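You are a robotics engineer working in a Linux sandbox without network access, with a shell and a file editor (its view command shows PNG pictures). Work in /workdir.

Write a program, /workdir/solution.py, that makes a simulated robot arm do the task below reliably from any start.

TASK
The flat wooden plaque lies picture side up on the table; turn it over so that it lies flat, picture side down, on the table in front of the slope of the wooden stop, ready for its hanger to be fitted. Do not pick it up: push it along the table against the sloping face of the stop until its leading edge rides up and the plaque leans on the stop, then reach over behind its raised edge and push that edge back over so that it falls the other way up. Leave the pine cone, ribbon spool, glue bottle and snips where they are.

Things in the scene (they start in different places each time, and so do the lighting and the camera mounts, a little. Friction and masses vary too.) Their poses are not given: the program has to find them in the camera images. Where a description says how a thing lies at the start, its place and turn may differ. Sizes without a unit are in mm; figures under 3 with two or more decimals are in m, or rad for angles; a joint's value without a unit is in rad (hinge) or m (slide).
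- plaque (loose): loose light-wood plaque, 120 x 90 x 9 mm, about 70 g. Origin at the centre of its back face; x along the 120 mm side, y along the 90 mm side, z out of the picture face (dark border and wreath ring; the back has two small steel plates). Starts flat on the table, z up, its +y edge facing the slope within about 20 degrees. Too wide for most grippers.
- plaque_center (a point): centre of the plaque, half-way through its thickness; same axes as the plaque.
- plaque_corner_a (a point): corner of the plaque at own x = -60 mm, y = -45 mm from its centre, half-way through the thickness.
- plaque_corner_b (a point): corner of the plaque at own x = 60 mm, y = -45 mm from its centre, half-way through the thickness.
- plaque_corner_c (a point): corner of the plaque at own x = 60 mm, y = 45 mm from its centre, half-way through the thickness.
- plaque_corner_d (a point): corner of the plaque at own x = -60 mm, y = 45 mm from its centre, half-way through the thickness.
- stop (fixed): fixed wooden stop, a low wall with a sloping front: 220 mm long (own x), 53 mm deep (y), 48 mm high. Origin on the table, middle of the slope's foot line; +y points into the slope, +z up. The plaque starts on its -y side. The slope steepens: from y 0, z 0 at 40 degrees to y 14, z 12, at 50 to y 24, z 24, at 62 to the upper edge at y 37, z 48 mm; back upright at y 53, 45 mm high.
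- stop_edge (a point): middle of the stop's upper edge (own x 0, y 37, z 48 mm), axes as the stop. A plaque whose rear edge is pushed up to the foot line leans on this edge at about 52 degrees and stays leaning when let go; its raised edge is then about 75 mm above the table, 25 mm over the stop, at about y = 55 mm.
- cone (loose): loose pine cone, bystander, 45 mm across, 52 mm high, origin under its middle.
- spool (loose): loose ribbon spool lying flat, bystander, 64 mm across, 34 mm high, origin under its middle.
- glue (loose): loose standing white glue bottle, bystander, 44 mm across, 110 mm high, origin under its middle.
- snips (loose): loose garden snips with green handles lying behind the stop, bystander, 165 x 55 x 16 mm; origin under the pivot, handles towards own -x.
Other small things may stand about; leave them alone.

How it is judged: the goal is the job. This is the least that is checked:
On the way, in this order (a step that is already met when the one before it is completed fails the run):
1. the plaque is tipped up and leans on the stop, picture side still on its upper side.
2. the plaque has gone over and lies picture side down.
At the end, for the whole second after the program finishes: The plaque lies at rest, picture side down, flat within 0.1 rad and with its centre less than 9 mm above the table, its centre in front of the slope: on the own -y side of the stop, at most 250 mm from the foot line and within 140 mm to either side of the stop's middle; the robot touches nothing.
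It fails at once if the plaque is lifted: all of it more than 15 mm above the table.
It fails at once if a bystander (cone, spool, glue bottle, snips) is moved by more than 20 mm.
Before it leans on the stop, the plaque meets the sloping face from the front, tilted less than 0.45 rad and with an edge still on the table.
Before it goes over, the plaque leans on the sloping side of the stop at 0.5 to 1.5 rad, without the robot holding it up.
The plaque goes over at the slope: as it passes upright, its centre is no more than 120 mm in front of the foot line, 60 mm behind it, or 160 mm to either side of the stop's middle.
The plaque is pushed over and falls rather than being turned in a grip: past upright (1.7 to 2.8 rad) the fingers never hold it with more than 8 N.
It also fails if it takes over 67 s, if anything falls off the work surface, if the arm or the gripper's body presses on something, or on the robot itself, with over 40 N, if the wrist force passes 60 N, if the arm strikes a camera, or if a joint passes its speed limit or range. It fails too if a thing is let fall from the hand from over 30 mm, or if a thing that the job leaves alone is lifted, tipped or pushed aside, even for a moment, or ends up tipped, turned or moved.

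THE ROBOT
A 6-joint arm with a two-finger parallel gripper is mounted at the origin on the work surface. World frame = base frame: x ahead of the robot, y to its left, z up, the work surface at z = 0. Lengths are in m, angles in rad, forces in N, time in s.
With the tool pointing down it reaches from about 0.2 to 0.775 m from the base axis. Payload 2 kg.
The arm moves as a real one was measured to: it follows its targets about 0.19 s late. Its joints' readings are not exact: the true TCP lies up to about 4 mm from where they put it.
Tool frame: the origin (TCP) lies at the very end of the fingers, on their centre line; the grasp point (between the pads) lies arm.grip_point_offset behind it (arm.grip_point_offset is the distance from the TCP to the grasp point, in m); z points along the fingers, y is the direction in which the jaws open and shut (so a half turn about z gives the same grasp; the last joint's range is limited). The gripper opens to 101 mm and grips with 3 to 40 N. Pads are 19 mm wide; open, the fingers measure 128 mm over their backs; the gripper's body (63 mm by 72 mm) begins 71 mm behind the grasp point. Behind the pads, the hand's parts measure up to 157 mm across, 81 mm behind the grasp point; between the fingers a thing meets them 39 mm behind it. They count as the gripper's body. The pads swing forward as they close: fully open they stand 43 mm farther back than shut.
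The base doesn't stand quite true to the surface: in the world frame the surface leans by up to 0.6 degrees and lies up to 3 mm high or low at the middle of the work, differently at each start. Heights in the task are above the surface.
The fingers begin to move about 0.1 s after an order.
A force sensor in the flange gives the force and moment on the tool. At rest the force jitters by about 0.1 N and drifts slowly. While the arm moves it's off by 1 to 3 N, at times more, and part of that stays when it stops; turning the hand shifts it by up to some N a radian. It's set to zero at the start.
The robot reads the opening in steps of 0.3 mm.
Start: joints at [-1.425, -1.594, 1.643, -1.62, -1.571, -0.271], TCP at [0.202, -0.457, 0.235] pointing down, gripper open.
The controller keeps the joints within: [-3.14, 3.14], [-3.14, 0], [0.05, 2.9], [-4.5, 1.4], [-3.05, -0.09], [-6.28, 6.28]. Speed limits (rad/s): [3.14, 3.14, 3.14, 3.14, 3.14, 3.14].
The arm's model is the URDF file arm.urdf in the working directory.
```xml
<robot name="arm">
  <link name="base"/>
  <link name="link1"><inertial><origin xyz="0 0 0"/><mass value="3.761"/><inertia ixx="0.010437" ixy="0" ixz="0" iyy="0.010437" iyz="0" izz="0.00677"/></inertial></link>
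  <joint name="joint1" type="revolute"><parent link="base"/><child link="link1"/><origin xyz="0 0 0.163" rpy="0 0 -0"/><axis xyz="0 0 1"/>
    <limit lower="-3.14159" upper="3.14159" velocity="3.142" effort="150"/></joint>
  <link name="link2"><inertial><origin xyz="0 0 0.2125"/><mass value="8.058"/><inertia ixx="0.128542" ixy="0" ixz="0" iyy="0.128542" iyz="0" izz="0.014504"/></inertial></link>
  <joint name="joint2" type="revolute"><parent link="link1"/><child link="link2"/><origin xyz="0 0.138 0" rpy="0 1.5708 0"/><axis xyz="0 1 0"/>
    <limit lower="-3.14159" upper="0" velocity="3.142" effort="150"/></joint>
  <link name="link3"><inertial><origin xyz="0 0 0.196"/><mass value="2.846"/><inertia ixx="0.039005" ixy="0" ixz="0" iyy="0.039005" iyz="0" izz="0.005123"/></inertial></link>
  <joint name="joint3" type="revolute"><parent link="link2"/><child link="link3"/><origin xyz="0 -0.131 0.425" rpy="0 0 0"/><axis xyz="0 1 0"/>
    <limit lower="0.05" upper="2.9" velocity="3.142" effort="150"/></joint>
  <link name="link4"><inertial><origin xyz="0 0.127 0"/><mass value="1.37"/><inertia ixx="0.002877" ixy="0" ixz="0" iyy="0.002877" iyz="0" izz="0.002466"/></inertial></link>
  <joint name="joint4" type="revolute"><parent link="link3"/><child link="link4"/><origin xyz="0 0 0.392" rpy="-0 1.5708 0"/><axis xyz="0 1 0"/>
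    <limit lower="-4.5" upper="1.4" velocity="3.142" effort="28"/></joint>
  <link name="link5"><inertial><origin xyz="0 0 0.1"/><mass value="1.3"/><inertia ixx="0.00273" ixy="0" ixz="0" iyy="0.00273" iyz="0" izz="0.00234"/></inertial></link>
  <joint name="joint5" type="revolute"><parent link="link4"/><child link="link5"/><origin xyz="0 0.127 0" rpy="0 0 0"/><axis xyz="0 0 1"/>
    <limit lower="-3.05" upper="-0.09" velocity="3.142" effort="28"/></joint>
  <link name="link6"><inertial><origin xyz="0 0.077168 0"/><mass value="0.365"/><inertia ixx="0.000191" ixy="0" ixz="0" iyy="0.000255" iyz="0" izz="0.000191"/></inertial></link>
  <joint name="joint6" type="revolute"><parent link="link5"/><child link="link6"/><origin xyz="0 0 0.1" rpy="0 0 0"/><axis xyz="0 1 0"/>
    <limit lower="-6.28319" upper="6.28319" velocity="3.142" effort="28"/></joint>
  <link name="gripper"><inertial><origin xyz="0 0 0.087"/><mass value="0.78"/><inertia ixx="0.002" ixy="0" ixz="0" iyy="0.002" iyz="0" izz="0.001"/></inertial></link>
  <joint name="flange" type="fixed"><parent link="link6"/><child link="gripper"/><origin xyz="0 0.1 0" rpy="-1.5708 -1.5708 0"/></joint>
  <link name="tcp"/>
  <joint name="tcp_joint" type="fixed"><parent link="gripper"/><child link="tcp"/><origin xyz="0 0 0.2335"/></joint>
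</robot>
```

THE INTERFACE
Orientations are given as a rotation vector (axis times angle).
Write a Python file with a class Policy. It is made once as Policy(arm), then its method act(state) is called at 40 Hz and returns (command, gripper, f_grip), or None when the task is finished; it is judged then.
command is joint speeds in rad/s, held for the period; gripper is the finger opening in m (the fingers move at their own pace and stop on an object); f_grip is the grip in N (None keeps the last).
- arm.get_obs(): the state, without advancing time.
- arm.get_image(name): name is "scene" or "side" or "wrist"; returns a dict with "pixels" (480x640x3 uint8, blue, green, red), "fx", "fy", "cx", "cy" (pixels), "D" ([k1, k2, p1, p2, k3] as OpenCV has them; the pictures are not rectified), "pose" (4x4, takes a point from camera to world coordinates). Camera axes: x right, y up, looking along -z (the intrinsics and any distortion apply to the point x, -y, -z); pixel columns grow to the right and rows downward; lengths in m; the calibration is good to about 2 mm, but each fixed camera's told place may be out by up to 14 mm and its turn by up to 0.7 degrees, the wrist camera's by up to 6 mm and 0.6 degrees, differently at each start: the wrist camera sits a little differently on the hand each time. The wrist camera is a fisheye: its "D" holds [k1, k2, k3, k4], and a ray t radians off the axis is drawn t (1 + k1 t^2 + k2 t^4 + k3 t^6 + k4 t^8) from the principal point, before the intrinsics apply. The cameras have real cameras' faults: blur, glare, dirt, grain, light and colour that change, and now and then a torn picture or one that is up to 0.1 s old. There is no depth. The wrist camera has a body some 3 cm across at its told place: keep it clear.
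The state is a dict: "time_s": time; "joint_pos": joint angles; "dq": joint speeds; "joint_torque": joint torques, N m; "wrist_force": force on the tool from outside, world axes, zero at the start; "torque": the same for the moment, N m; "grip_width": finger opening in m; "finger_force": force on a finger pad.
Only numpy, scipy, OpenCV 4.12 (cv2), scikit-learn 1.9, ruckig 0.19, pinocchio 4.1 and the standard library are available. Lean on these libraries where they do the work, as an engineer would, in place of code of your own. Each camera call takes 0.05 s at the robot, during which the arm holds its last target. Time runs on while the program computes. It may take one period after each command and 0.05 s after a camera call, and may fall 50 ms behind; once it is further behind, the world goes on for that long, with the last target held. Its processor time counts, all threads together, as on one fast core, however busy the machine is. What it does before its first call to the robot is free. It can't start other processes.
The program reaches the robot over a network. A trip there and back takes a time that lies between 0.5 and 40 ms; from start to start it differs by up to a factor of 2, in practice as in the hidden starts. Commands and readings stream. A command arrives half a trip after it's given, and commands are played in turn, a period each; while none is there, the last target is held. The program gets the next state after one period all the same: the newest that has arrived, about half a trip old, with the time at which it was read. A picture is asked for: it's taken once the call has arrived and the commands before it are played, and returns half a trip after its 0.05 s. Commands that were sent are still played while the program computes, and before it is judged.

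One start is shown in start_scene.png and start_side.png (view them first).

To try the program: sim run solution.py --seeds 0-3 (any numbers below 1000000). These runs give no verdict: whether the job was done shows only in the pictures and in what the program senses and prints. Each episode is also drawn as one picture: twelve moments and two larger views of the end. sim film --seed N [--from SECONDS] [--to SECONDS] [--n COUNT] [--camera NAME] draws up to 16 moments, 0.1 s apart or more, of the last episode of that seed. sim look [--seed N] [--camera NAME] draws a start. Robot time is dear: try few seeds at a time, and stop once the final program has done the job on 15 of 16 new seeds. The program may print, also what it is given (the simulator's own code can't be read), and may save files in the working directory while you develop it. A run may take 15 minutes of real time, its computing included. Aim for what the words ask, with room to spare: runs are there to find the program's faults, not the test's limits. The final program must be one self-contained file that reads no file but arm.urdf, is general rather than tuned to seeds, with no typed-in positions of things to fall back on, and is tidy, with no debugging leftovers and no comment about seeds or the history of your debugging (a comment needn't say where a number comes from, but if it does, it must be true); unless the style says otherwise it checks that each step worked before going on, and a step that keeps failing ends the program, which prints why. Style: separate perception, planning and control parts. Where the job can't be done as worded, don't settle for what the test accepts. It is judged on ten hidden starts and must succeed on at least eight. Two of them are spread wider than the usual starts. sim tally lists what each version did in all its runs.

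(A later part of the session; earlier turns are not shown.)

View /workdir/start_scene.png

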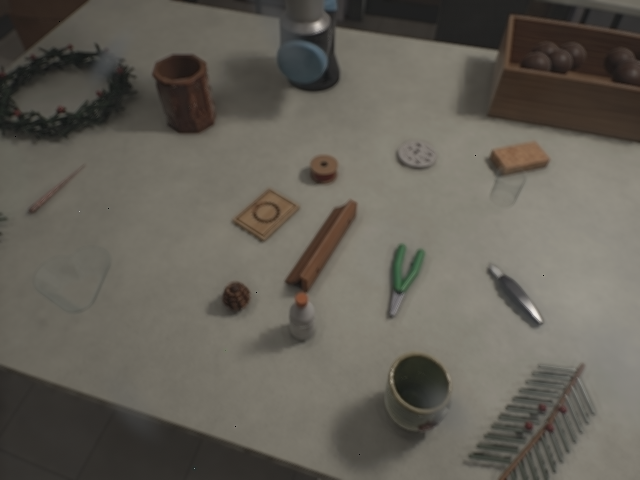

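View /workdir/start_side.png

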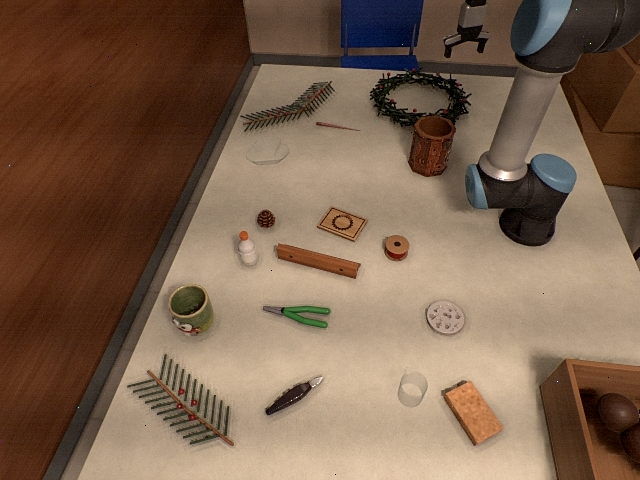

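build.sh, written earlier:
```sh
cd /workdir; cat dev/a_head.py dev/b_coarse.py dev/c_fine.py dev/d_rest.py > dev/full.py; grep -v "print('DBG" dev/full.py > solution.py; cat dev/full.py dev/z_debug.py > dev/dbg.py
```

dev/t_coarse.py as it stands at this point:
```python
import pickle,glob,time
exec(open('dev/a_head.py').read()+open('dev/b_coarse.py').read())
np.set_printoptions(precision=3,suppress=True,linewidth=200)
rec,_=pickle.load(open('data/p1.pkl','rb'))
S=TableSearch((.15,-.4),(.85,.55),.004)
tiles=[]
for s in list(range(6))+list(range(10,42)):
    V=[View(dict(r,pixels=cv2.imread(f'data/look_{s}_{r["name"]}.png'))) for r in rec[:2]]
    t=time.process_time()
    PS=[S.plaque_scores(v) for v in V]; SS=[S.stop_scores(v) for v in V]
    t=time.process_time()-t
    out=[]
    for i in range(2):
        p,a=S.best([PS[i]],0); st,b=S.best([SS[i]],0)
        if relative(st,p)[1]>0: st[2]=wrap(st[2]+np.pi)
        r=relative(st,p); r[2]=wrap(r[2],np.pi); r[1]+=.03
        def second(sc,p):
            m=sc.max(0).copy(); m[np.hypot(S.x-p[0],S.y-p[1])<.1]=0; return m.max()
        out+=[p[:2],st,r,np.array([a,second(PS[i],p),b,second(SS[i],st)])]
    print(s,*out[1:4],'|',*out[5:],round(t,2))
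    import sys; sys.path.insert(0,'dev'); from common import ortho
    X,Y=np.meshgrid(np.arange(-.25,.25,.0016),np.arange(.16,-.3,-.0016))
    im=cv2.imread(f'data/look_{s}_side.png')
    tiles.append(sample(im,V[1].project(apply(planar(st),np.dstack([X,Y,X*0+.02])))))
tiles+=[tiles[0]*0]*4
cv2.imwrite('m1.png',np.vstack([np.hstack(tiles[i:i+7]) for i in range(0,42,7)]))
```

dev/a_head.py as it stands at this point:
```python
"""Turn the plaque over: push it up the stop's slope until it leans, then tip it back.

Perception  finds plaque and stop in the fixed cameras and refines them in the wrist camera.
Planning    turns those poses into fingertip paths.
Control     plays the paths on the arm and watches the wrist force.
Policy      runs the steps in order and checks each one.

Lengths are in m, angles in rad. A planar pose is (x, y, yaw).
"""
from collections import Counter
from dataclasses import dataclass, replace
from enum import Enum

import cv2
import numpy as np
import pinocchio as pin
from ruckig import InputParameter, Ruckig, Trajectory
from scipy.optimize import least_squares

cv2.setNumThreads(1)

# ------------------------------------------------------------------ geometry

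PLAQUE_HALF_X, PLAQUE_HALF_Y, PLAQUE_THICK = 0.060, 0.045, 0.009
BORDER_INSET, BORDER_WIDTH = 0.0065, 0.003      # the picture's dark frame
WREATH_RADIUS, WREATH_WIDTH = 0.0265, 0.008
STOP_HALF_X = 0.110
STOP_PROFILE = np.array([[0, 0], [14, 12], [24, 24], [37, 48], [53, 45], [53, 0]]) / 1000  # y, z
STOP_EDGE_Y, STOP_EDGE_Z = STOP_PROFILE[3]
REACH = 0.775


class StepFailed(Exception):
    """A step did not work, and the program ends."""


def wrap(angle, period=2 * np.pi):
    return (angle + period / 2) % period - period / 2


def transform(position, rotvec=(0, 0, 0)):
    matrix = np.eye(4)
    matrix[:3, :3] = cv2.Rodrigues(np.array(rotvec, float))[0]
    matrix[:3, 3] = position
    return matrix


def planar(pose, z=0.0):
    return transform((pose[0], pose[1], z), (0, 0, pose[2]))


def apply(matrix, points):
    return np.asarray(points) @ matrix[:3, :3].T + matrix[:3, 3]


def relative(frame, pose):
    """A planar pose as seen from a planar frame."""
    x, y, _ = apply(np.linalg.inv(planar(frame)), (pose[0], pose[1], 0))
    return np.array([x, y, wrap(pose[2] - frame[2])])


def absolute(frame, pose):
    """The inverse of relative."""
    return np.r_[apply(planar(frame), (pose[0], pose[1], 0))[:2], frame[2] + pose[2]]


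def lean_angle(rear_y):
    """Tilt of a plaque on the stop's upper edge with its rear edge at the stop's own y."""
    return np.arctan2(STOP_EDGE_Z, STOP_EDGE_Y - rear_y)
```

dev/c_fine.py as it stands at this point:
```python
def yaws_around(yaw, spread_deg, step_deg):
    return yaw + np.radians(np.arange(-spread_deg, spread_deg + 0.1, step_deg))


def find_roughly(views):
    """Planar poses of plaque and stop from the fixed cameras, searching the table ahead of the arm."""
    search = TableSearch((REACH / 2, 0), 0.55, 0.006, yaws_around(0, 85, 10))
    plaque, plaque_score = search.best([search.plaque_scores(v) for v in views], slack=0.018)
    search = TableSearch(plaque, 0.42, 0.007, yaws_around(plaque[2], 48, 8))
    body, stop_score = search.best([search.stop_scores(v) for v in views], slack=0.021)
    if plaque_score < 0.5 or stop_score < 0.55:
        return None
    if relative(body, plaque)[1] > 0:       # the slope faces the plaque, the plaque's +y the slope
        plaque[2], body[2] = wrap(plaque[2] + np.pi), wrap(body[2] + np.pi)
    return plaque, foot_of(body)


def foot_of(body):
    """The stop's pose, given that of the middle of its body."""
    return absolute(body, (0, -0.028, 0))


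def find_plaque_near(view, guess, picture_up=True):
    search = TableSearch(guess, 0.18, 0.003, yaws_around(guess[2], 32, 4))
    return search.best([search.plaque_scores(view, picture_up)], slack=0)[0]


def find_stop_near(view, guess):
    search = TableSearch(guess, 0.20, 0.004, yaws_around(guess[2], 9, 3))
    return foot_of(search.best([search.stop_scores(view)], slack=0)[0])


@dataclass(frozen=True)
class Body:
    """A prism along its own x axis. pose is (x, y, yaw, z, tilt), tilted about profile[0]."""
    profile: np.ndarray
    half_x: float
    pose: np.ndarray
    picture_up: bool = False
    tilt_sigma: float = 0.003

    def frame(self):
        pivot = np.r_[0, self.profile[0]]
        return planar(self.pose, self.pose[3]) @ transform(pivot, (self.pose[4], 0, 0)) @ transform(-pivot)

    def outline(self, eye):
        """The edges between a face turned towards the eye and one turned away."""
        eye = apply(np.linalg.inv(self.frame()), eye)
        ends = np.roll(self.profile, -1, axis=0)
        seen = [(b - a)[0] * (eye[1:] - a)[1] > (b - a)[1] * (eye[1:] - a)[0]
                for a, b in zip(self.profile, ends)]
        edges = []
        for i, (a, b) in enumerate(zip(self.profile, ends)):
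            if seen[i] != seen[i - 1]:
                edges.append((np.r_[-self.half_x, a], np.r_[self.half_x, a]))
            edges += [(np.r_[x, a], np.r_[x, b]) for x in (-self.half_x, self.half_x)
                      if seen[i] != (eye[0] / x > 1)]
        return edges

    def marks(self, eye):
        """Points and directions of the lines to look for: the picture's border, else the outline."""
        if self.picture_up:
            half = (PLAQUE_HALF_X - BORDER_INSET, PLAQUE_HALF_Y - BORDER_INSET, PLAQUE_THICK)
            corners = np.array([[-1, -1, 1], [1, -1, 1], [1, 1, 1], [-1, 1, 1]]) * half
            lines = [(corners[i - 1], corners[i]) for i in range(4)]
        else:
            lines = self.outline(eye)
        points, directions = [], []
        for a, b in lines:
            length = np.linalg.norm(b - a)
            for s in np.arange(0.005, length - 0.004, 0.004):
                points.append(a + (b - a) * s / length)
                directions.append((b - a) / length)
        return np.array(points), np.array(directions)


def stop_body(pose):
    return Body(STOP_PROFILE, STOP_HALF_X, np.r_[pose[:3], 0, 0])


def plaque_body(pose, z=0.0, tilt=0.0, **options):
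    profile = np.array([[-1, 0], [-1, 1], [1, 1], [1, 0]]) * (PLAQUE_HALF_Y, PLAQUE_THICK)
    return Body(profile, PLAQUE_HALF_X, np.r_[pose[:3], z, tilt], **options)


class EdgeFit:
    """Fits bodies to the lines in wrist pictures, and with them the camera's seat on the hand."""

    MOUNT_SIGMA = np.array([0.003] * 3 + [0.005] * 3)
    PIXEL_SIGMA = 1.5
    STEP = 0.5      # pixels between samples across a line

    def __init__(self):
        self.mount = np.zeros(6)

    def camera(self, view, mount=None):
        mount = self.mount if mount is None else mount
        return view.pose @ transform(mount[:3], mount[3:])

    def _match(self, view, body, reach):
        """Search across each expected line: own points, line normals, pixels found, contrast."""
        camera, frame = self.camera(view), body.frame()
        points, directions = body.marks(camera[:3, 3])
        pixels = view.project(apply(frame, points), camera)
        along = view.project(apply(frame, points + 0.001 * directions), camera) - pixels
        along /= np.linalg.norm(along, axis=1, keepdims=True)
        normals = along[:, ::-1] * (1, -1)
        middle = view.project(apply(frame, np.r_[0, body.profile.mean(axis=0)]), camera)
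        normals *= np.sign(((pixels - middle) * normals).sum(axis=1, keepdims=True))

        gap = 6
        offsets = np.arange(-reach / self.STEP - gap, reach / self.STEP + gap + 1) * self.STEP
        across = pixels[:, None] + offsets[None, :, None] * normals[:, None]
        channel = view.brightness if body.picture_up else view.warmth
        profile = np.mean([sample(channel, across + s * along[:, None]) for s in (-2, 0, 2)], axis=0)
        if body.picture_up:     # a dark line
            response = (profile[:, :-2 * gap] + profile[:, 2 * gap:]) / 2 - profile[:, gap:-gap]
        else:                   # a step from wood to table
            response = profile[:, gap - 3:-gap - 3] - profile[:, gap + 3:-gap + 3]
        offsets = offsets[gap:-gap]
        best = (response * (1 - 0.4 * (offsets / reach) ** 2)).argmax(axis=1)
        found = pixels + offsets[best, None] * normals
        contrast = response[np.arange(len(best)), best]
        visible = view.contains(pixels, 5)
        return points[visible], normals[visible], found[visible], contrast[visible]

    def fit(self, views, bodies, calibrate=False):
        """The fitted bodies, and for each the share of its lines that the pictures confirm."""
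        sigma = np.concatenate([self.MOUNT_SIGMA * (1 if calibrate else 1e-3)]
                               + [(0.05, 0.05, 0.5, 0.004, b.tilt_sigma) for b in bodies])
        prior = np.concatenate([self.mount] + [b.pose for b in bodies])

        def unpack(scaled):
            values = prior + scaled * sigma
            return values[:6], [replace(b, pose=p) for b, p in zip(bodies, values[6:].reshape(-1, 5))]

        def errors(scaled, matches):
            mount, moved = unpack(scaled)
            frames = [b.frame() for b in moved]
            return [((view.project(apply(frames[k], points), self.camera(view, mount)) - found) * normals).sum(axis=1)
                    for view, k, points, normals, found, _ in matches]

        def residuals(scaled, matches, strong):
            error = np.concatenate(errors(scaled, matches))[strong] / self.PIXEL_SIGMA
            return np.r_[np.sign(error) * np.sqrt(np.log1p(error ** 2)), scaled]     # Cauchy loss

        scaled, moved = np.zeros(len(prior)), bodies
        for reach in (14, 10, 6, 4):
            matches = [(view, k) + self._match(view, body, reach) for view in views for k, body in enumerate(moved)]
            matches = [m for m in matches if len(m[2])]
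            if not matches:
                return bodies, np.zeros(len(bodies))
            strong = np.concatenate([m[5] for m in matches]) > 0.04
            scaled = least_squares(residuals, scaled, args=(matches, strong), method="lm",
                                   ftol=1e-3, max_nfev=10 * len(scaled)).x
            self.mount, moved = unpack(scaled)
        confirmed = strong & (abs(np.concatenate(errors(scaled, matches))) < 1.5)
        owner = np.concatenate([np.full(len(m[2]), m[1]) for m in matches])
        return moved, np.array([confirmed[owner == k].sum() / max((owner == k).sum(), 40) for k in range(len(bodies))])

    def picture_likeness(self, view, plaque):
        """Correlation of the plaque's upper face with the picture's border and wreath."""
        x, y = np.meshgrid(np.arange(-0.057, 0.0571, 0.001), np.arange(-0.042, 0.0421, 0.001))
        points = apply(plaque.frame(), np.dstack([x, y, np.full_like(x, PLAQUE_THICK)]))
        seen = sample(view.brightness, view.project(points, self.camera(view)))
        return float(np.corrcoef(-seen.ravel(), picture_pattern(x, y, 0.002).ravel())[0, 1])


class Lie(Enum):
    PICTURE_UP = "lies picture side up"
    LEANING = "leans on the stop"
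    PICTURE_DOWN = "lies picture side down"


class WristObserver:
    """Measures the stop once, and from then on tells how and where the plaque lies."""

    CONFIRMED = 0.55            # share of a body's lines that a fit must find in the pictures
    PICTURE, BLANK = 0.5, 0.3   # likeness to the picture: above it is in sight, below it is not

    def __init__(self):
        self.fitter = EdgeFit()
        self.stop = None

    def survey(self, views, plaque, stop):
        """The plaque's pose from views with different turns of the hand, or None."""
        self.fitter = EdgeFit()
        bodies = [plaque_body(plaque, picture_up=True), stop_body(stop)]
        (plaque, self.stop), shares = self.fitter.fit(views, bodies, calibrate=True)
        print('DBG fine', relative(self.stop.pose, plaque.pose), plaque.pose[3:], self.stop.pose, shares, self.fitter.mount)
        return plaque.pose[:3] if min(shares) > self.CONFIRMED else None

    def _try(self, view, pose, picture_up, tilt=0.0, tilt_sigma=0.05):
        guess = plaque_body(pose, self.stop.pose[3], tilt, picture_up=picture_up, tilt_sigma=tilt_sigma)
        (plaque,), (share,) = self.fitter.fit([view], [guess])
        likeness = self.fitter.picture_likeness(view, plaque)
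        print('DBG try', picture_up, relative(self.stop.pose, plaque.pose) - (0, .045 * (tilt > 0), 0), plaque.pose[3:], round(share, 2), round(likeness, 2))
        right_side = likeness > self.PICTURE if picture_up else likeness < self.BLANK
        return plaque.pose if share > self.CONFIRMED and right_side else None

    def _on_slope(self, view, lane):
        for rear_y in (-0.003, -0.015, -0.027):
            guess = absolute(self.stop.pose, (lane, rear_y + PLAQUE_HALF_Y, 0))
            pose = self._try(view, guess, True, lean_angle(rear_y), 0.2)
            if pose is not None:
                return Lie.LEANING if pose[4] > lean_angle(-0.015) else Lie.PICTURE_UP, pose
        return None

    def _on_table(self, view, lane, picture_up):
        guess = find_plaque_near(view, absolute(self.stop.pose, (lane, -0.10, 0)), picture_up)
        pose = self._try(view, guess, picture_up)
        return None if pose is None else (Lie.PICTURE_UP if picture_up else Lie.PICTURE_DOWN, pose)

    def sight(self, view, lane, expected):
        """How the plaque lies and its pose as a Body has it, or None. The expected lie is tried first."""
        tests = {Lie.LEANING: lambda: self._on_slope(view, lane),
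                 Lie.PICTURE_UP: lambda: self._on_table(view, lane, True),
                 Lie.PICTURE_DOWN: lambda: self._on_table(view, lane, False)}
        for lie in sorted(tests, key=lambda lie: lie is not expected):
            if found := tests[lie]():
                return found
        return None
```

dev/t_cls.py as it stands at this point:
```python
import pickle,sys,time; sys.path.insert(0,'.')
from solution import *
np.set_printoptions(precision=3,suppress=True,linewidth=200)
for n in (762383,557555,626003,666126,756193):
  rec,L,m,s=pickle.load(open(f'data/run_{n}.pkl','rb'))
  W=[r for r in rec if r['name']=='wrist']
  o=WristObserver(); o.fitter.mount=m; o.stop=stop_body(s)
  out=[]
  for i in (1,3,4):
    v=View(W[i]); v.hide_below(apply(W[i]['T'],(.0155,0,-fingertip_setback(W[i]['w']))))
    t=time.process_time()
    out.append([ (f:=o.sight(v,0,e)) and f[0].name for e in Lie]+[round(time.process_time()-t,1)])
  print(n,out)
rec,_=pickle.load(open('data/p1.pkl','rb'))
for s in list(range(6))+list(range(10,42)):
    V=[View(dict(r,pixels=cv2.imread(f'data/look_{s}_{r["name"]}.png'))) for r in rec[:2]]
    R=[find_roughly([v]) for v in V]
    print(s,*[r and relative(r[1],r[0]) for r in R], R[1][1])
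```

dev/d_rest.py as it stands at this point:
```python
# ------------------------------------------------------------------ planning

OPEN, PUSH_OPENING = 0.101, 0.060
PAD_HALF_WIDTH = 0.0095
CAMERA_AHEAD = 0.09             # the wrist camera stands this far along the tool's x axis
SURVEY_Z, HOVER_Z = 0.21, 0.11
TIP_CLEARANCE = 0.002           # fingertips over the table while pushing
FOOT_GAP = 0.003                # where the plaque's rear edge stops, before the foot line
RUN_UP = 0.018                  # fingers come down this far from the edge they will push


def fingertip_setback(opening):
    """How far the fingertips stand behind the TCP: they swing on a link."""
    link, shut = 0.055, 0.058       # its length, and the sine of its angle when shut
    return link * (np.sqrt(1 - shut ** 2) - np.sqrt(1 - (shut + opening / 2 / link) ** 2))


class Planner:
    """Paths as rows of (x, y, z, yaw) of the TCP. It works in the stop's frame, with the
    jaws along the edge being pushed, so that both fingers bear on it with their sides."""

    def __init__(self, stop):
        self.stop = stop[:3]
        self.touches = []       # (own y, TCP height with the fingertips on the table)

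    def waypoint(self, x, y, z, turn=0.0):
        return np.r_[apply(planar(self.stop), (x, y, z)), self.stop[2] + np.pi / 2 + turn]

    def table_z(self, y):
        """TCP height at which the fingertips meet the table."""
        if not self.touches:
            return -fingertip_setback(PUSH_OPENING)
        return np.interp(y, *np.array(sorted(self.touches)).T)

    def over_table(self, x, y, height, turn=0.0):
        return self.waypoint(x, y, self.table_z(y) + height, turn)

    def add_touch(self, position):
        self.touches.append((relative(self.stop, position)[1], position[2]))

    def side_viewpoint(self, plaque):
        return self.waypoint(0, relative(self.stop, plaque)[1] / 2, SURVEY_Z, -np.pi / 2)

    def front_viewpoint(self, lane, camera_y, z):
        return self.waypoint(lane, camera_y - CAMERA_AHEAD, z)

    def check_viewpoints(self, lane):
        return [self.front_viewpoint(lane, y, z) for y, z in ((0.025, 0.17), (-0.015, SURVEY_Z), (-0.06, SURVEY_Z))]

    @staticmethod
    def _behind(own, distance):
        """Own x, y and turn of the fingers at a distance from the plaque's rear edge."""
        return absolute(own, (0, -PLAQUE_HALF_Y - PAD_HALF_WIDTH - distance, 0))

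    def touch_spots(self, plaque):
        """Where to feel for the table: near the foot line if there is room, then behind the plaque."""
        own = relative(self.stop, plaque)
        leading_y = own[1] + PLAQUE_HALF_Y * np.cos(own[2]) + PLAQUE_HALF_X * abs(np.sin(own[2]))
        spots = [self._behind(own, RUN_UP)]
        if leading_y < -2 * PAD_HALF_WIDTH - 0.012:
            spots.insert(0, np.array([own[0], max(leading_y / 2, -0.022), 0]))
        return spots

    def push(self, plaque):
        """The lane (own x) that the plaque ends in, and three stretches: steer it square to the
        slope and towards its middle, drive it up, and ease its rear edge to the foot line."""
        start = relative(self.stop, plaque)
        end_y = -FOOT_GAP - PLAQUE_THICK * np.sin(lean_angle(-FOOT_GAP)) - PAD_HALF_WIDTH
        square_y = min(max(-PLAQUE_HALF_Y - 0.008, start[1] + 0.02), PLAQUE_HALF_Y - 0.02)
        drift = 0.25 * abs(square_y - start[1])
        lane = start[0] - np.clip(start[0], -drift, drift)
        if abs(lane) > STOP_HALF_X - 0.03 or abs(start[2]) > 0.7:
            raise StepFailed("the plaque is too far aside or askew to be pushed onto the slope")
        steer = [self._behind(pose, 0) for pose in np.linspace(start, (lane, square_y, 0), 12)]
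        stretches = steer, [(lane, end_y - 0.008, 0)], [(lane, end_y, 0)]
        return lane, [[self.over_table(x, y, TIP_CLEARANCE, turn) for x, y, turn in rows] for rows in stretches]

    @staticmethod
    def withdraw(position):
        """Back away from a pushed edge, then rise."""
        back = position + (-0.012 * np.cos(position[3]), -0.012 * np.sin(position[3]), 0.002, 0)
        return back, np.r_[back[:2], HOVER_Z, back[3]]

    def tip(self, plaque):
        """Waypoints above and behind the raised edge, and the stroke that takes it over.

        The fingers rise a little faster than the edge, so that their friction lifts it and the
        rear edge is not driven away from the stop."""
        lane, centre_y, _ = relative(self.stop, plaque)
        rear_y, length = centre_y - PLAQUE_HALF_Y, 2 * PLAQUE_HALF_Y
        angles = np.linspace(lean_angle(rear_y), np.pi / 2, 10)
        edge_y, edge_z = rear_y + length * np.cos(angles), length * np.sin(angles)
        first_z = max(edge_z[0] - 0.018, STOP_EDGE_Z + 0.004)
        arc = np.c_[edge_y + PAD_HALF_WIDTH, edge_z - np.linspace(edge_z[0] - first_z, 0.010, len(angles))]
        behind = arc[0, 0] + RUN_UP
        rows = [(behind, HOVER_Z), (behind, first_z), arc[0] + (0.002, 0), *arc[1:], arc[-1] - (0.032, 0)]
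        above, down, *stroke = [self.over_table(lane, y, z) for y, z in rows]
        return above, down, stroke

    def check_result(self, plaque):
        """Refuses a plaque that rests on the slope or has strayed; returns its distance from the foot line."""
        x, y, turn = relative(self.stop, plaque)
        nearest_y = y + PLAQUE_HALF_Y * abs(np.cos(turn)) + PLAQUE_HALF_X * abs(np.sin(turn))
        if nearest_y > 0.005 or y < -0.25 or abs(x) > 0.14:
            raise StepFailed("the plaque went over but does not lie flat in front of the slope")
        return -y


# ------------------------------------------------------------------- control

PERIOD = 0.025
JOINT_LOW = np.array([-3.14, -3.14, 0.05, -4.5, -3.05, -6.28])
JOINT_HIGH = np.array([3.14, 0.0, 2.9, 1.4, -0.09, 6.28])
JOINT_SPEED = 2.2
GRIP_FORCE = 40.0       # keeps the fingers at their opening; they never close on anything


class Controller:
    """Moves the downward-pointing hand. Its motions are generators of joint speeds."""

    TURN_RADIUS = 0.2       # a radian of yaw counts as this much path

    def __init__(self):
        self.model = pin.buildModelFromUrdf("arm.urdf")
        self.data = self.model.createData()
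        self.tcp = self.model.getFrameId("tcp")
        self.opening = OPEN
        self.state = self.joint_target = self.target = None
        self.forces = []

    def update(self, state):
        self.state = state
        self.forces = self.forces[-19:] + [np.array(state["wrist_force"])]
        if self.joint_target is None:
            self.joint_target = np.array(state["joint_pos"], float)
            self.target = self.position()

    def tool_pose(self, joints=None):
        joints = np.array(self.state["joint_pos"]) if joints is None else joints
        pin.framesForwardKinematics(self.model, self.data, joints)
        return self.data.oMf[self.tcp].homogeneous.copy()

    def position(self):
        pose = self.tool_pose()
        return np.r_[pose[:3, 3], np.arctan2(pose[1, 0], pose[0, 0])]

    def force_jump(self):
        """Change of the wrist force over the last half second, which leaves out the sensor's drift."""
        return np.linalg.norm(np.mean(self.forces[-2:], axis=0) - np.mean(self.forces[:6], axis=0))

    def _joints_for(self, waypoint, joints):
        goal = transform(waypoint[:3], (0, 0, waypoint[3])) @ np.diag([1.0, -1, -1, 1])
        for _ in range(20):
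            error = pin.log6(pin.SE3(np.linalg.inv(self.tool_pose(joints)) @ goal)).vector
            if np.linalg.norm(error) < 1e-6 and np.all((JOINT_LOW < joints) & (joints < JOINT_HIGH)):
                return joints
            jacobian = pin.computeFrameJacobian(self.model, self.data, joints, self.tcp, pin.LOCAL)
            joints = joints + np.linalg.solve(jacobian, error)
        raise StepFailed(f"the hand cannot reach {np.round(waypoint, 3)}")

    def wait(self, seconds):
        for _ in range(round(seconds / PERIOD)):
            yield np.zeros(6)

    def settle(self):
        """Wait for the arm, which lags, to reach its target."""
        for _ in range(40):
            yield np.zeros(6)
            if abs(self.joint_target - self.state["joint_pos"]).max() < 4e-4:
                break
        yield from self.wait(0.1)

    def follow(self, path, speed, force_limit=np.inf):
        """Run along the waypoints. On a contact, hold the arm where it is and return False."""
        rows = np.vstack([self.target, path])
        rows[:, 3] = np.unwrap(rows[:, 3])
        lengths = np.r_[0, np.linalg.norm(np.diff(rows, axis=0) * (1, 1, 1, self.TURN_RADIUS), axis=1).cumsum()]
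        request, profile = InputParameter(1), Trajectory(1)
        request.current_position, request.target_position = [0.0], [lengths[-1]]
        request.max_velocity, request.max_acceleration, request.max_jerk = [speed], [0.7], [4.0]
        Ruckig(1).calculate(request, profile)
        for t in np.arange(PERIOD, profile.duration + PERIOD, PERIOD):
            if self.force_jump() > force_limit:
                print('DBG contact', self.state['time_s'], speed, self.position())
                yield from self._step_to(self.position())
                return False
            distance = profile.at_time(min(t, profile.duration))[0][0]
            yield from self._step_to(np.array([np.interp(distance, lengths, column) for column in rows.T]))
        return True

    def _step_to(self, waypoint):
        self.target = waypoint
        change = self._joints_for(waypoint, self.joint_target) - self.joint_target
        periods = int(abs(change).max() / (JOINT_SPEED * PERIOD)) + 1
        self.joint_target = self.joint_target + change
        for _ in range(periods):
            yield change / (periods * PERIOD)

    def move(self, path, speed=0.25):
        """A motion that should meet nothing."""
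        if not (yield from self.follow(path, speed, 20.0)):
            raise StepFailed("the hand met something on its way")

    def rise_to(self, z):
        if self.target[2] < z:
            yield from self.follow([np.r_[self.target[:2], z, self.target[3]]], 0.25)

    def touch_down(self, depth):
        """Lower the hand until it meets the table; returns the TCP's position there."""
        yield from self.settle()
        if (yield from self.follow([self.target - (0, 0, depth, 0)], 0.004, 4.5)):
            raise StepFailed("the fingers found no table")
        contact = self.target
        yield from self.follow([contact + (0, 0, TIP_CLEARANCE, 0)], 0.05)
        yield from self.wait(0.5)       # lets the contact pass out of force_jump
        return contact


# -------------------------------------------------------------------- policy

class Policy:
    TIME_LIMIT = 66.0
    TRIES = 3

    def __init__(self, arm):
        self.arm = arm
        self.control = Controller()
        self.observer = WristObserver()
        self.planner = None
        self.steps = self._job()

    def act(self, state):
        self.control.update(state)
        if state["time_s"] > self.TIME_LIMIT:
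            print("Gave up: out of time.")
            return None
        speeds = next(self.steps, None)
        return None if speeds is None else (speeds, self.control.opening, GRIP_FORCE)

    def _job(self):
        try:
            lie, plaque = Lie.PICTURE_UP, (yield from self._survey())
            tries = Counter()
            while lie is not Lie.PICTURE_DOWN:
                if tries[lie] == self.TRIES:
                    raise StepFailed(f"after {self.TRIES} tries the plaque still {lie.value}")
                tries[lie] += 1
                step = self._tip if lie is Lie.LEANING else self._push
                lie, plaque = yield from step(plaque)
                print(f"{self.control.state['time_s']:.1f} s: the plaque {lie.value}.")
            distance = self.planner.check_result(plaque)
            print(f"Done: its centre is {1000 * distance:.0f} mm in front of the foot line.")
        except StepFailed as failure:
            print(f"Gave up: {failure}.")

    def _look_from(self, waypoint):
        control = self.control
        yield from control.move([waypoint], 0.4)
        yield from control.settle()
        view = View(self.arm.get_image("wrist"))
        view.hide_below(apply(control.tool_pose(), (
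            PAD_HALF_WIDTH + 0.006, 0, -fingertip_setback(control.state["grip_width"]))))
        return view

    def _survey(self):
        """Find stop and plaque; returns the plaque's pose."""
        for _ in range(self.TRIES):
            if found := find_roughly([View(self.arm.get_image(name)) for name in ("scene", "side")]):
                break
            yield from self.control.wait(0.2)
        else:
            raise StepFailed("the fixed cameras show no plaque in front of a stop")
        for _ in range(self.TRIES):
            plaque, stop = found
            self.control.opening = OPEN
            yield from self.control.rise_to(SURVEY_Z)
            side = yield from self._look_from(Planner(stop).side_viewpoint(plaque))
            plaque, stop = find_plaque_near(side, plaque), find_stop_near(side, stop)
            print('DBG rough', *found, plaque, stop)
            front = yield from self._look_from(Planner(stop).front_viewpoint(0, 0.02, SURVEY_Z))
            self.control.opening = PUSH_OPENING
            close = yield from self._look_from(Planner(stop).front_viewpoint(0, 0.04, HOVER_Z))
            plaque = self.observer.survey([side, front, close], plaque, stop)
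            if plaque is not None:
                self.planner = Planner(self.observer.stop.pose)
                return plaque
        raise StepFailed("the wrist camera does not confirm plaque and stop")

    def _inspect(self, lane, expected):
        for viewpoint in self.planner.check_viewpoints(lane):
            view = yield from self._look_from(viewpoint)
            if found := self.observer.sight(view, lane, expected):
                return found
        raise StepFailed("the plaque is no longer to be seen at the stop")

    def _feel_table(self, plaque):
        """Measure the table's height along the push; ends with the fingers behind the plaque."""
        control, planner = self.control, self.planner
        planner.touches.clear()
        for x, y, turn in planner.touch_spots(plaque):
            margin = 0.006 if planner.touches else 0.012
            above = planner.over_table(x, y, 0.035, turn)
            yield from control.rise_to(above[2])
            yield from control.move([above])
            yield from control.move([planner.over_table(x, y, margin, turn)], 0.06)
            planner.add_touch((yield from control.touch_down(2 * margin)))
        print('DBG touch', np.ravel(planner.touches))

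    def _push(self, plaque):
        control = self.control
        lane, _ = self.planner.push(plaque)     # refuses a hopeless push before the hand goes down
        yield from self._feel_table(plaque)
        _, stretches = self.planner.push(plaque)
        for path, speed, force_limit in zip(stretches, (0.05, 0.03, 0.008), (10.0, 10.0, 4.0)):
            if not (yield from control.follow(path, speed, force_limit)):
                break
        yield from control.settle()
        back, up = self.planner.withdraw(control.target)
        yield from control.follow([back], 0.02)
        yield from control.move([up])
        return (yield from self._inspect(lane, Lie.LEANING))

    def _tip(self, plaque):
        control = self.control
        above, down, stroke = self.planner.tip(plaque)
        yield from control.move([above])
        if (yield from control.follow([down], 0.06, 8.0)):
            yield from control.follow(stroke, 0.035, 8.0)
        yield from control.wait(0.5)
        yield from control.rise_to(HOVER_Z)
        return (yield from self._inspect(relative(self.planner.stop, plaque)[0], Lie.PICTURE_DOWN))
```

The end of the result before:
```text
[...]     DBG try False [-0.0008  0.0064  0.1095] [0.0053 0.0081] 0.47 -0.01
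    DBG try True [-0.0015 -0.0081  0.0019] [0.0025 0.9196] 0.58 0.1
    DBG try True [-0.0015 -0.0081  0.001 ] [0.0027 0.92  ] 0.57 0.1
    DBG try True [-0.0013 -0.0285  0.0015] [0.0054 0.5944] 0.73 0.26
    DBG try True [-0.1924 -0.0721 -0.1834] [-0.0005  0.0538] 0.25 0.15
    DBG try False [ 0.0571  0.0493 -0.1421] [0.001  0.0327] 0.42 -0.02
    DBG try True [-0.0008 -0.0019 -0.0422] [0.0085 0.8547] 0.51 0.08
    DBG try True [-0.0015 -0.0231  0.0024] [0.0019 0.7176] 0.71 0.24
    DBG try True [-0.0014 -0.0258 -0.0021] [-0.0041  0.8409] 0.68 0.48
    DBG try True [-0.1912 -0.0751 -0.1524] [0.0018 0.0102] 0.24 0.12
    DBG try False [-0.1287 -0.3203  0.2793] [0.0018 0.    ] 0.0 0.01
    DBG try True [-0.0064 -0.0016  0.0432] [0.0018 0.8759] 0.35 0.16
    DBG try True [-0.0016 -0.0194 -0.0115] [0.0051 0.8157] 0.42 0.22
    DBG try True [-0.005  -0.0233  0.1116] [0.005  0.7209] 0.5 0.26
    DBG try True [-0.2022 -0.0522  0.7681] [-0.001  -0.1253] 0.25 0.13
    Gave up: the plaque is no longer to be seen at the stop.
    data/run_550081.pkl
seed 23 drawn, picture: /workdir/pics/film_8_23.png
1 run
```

```bash
cd /workdir; python - <<'E'
s=open('dev/a_head.py').read()
a=s.index('def lean_angle')
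s=s[:a]+'''def lean_angle(rear_y):
    """Tilt of a plaque that rests on the slope with its rear edge at the stop's own y."""
    y = np.linspace(0, STOP_EDGE_Y, 149)
    run, rise = y - rear_y, np.interp(y, *STOP_PROFILE[:4].T)
    under = (np.hypot(run, rise) <= 2 * PLAQUE_HALF_Y) & (run > 0.01)
    return np.arctan2(rise, run)[under].max(initial=0.0)


'''
open('dev/a_head.py','w').write(s)
s=open('dev/c_fine.py').read()
a=s.index('    def _try('); b=s.index('    def sight(')
s=s[:a]+'''    def _confirm(self, view, guess):
        """The fitted pose, if the picture shows the plaque there with the guessed side up."""
        (plaque,), (share,) = self.fitter.fit([view], [guess])
        likeness = self.fitter.picture_likeness(view, plaque)
        print('DBG try', guess.picture_up, relative(self.stop.pose, plaque.pose) - (0, .045 * (guess.pose[4] > 0), 0), plaque.pose[3:], round(share, 2), round(likeness, 2))
        right_side = likeness > self.PICTURE if guess.picture_up else likeness < self.BLANK
        return plaque.pose if share > self.CONFIRMED and right_side else None

    def _on_slope(self, view, lane):
        stop = self.stop.pose
        guesses = [plaque_body(absolute(stop, (lane + aside, rear_y + PLAQUE_HALF_Y, 0)), stop[3],
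                               lean_angle(rear_y), picture_up=True, tilt_sigma=0.05)
                   for rear_y in np.arange(-0.088, 0.003, 0.003) for aside in np.linspace(-0.012, 0.012, 7)]
        pose = self._confirm(view, max(guesses, key=lambda g: self.fitter.picture_likeness(view, g)))
        if pose is None:
            return None
        far_enough = relative(stop, pose)[1] - PLAQUE_HALF_Y > self.LEANING_REAR_Y
        return Lie.LEANING if far_enough else Lie.PICTURE_UP, pose

    def _on_table(self, view, lane, picture_up):
        stop = self.stop.pose
        guess = find_plaque_near(view, absolute(stop, (lane, -0.10, 0)), picture_up)
        pose = self._confirm(view, plaque_body(guess, stop[3], picture_up=picture_up, tilt_sigma=0.05))
        if pose is None:
            return None
        return Lie.PICTURE_UP if picture_up else Lie.PICTURE_DOWN, pose

'''+s[b:]
s=s.replace('''    CONFIRMED = 0.55            #''','''    CONFIRMED = 0.6             #''')
s=s.replace('''    PICTURE, BLANK = 0.5, 0.3   # likeness to the picture: above it is in sight, below it is not
''','''    PICTURE, BLANK = 0.6, 0.3   # likeness to the picture: above it is in sight, below it is not
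    LEANING_REAR_Y = -0.015     # any farther back, too little of the plaque stands over the stop
''')
s=s.replace('PICTURE_UP = "lies picture side up"','PICTURE_UP = "lies picture side up"     # flat, or part of the way up the slope')
s=s.replace("np.arange(-0.057, 0.0571, 0.001), np.arange(-0.042, 0.0421, 0.001)","np.linspace(-0.057, 0.057, 77), np.linspace(-0.042, 0.042, 57)")
s=s.replace("picture_pattern(x, y, 0.002)","picture_pattern(x, y, 0.003)")
open('dev/c_fine.py','w').write(s)
E
sh dev/build.sh
cat > dev/t_cls.py <<'E'
import pickle,sys,time; sys.path.insert(0,'dev')
from full import *
np.set_printoptions(precision=3,suppress=True,linewidth=200)
print([round(lean_angle(y),3) for y in (-.1,-.08,-.06,-.04,-.015,-.003,0,.002)])
for n in (550081,762383,557555,626003,666126,756193):
  rec,L,m,s=pickle.load(open(f'data/run_{n}.pkl','rb'))
  W=[r for r in rec if r['name']=='wrist']
  o=WristObserver(); o.fitter.mount=m; o.stop=stop_body(s)
  for i in [1]+list(range(3,len(W))):
    v=View(W[i]); v.hide_below(apply(W[i]['T'],(.0155,0,-fingertip_setback(W[i]['w']))))
    t=time.process_time()
    f=o.sight(v,0,Lie.LEANING if i in(1,4) else Lie.PICTURE_DOWN); print('==',n,i,f and f[0].name,round(time.process_time()-t,1))
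E
python dev/t_cls.py
```

```text
[np.float64(0.0), np.float64(0.091), np.float64(0.307), np.float64(0.552), np.float64(0.745), np.float64(0.876), np.float64(0.914), np.float64(0.941)]
DBG try True [ 0.009 -0.081  0.005] [0.011 0.047] 0.36 0.12
DBG try True [ 0.008 -0.125 -0.17 ] [0.001 0.004] 1.0 0.92
== 550081 1 PICTURE_UP 1.1
DBG try False [-0.002  0.011 -0.005] [0.006 0.023] 0.6 0.02
== 550081 3 PICTURE_DOWN 0.4
DBG try True [-0.001 -0.045 -0.001] [0.001 0.502] 1.0 0.91
== 550081 4 PICTURE_UP 0.2
DBG try False [ 0.057  0.049 -0.141] [-0.     0.035] 0.42 -0.02
DBG try True [-0.001 -0.044 -0.001] [0.001 0.507] 1.0 0.91
== 550081 5 PICTURE_UP 0.6
DBG try False [-0.128 -0.32   0.279] [0. 0.] 0.0 0.02
DBG try True [-0.002 -0.043  0.001] [0.    0.519] 1.0 0.63
== 550081 6 PICTURE_UP 0.7
DBG try True [-0.02  -0.08  -0.001] [-0.   0.1] 0.31 0.14
DBG try True [ 0.006 -0.154 -0.195] [-0.002 -0.003] 1.0 0.87
== 762383 1 PICTURE_UP 0.8
DBG try False [-0.219 -0.026  0.443] [0.    0.002] 0.17 0.02
DBG try True [-0.004 -0.001  0.   ] [-0.004  0.903] 1.0 0.8
== 762383 3 LEANING 0.6
DBG try True [ 0.006 -0.076  0.004] [-0.014  0.246] 0.69 0.13
DBG try True [-0.186 -0.016  0.983] [-0.002 -0.068] 0.26 0.09
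DBG try False [-0.004 -0.055 -0.001] [-0.004  0.026] 1.0 -0.09
== 762383 4 PICTURE_DOWN 1.3
DBG try True [-0.    -0.08   0.002] [0.  0.1] 0.3 0.09
DBG try True [-0.008 -0.163 -0.231] [0.    0.001] 1.0 0.83
== 557555 1 PICTURE_UP 0.8
DBG try False [ 0.055  0.024 -0.341] [-0.006 -0.025] 0.2 0.05
DBG try True [-0.002 -0.    -0.   ] [-0.     0.908] 1.0 0.89
== 557555 3 LEANING 0.6
DBG try True [-0.053  0.004  0.003] [0.002 0.744] 0.4 0.03
DBG try True [-0.006 -0.047  0.011] [ 0.016 -0.049] 0.57 0.17
DBG try False [-0.002 -0.055 -0.001] [ 0.001 -0.001] 1.0 -0.01
== 557555 4 PICTURE_DOWN 1.2
DBG try True [ 0.008 -0.08   0.001] [0.  0.1] 0.3 0.16
DBG try True [ 0.024 -0.143  0.045] [-0.     0.011] 1.0 0.86
== 626003 1 PICTURE_UP 0.8
DBG try False [ 0.05   0.019 -0.384] [-0.     0.008] 0.23 0.14
DBG try True [-0.    -0.001  0.   ] [0.001 0.907] 1.0 0.81
== 626003 3 LEANING 0.6
DBG try True [ 0.005 -0.08  -0.006] [0.004 0.069] 0.67 0.16
DBG try True [ 0.194 -0.134 -0.559] [0. 0.] 0.0 0.1
DBG try False [-0.    -0.055 -0.005] [0.    0.013] 1.0 -0.09
== 626003 4 PICTURE_DOWN 1.1
DBG try True [-0.012 -0.079  0.002] [0.  0.1] 0.3 0.12
DBG try True [-0.025 -0.165  0.176] [-0.    -0.004] 1.0 0.91
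== 666126 1 PICTURE_UP 1.0
DBG try False [-0.054  0.026  0.349] [-0.003  0.014] 0.24 0.11
DBG try True [-0.004 -0.001  0.001] [-0.001  0.905] 1.0 0.92
== 666126 3 LEANING 0.5
DBG try True [-0.012 -0.08  -0.008] [-0.006  0.11 ] 0.55 0.14
DBG try True [-0.009 -0.058  0.003] [ 0.017 -0.054] 0.77 0.27
DBG try False [-0.004 -0.053  0.005] [0.004 0.014] 1.0 -0.16
== 666126 4 PICTURE_DOWN 1.0
DBG try True [ 0.008 -0.079 -0.001] [0.  0.1] 0.3 0.14
DBG try True [-0.02  -0.177  0.244] [-0.002 -0.017] 1.0 0.8
== 756193 1 PICTURE_UP 0.7
DBG try False [-0.198 -0.069 -0.725] [ 0.    -0.002] 0.21 0.04
DBG try True [-0.004 -0.001  0.001] [-0.003  0.912] 1.0 0.88
== 756193 3 LEANING 0.5
DBG try True [ 0.005 -0.078  0.   ] [-0.003  0.135] 0.52 0.14
DBG try True [-0.156 -0.09   0.108] [-0.001 -0.004] 0.28 0.08
DBG try False [-0.004 -0.055 -0.001] [-0.005  0.03 ] 1.0 -0.07
== 756193 4 PICTURE_DOWN 1.0
```

```bash
cd /workdir; python - <<'E'
s=open('dev/c_fine.py').read()
a=s.index('    def sight(')
s=s[:a]+'''    def sight(self, view, lane):
        """How the plaque lies and its pose, or None. The picture is looked for before the bare back."""
        return (self._on_slope(view, lane) or self._on_table(view, lane, picture_up=True)
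                or self._on_table(view, lane, picture_up=False))


'''
open('dev/c_fine.py','w').write(s)
s=open('dev/d_rest.py').read()
s=s.replace("lane, expected)","lane)").replace("(lane, Lie.LEANING)","(lane)").replace("[0], Lie.PICTURE_DOWN))","[0]))")
open('dev/d_rest.py','w').write(s)
E
sh dev/build.sh; sed -i 's/,Lie.LEANING if i in(1,4) else Lie.PICTURE_DOWN//' dev/t_cls.py; python dev/t_cls.py | grep == | tr '\n' ' '
tail -n 10 dev/fault.py > dev/inj.py; head -1 dev/inj.py; cat dev/dbg.py dev/inj.py > dev/fault.py;  sim run dev/fault.py --seeds 23
```

```text
== 550081 1 PICTURE_UP 0.7 == 550081 3 PICTURE_UP 0.3 == 550081 4 PICTURE_UP 0.3 == 550081 5 PICTURE_UP 0.2 == 550081 6 PICTURE_UP 0.2 == 762383 1 PICTURE_UP 0.7 == 762383 3 LEANING 0.2 == 762383 4 PICTURE_DOWN 1.1 == 557555 1 PICTURE_UP 0.7 == 557555 3 LEANING 0.2 == 557555 4 PICTURE_DOWN 1.1 == 626003 1 PICTURE_UP 0.8 == 626003 3 LEANING 0.2 == 626003 4 PICTURE_DOWN 1.1 == 666126 1 PICTURE_UP 1.0 == 666126 3 LEANING 0.3 == 666126 4 PICTURE_DOWN 1.2 == 756193 1 PICTURE_UP 0.7 == 756193 3 LEANING 0.2 == 756193 4 PICTURE_DOWN 1.1         return r
seed 23: ran (56.53 s, 2.19 s of it while the program computed)
  peaks (forces smoothed over 0.04 s; joint_speed as a share of its limit): {'wrist_N': 8.91, 'joint_speed': 0.62}
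  printed:
    DBG rough [ 0.6025 -0.034  -0.4363] [ 0.6363  0.1002 -0.2967] [ 0.6025 -0.037  -0.4363] [ 0.6295  0.0851 -0.2443]
    DBG fine [ 0.0079 -0.1251 -0.1702] [0.0018 0.0005] [ 0.6324  0.0855 -0.2607  0.0018  0.0008] [1. 1.] [-0.0018  0.0038 -0.0005 -0.0002 -0.0004  0.    ]
    DBG contact 13.3667 0.004 [ 0.6343  0.0623 -0.0098  1.3101]
    DBG contact 18.8667 0.004 [ 0.5775 -0.1032 -0.0091  1.1399]
    DBG touch [-0.022  -0.0098 -0.1965 -0.0091]
    DBG try True [-0.0013 -0.0446 -0.0004] [0.0013 0.502 ] 1.0 0.91
    27.1 s: the plaque lies picture side up.
    DBG contact 32.4333 0.004 [ 0.6125  0.0162 -0.0097  1.3097]
    DBG touch [-0.0721 -0.0097]
    DBG try True [-0.0007 -0.0009 -0.0002] [0.0016 0.9023] 1.0 0.91
    39.2 s: the plaque leans on the stop.
    DBG try True [-0.0008 -0.0009  0.0002] [0.0015 0.9013] 1.0 0.91
    46.2 s: the plaque leans on the stop.
    DBG try True [-0.0079 -0.0801 -0.0007] [0.0016 0.0848] 0.54 0.25
    DBG try True [-0.1923 -0.0722 -0.1834] [-0.0006  0.0588] 0.25 0.17
    DBG try False [-0.0012 -0.0552 -0.0028] [0.0016 0.0653] 1.0 -0.0
    54.7 s: the plaque lies picture side down.
    Done: its centre is 55 mm in front of the foot line.
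    data/run_550081.pkl
seed 23 drawn, picture: /workdir/pics/film_9_23.png
1 run
```

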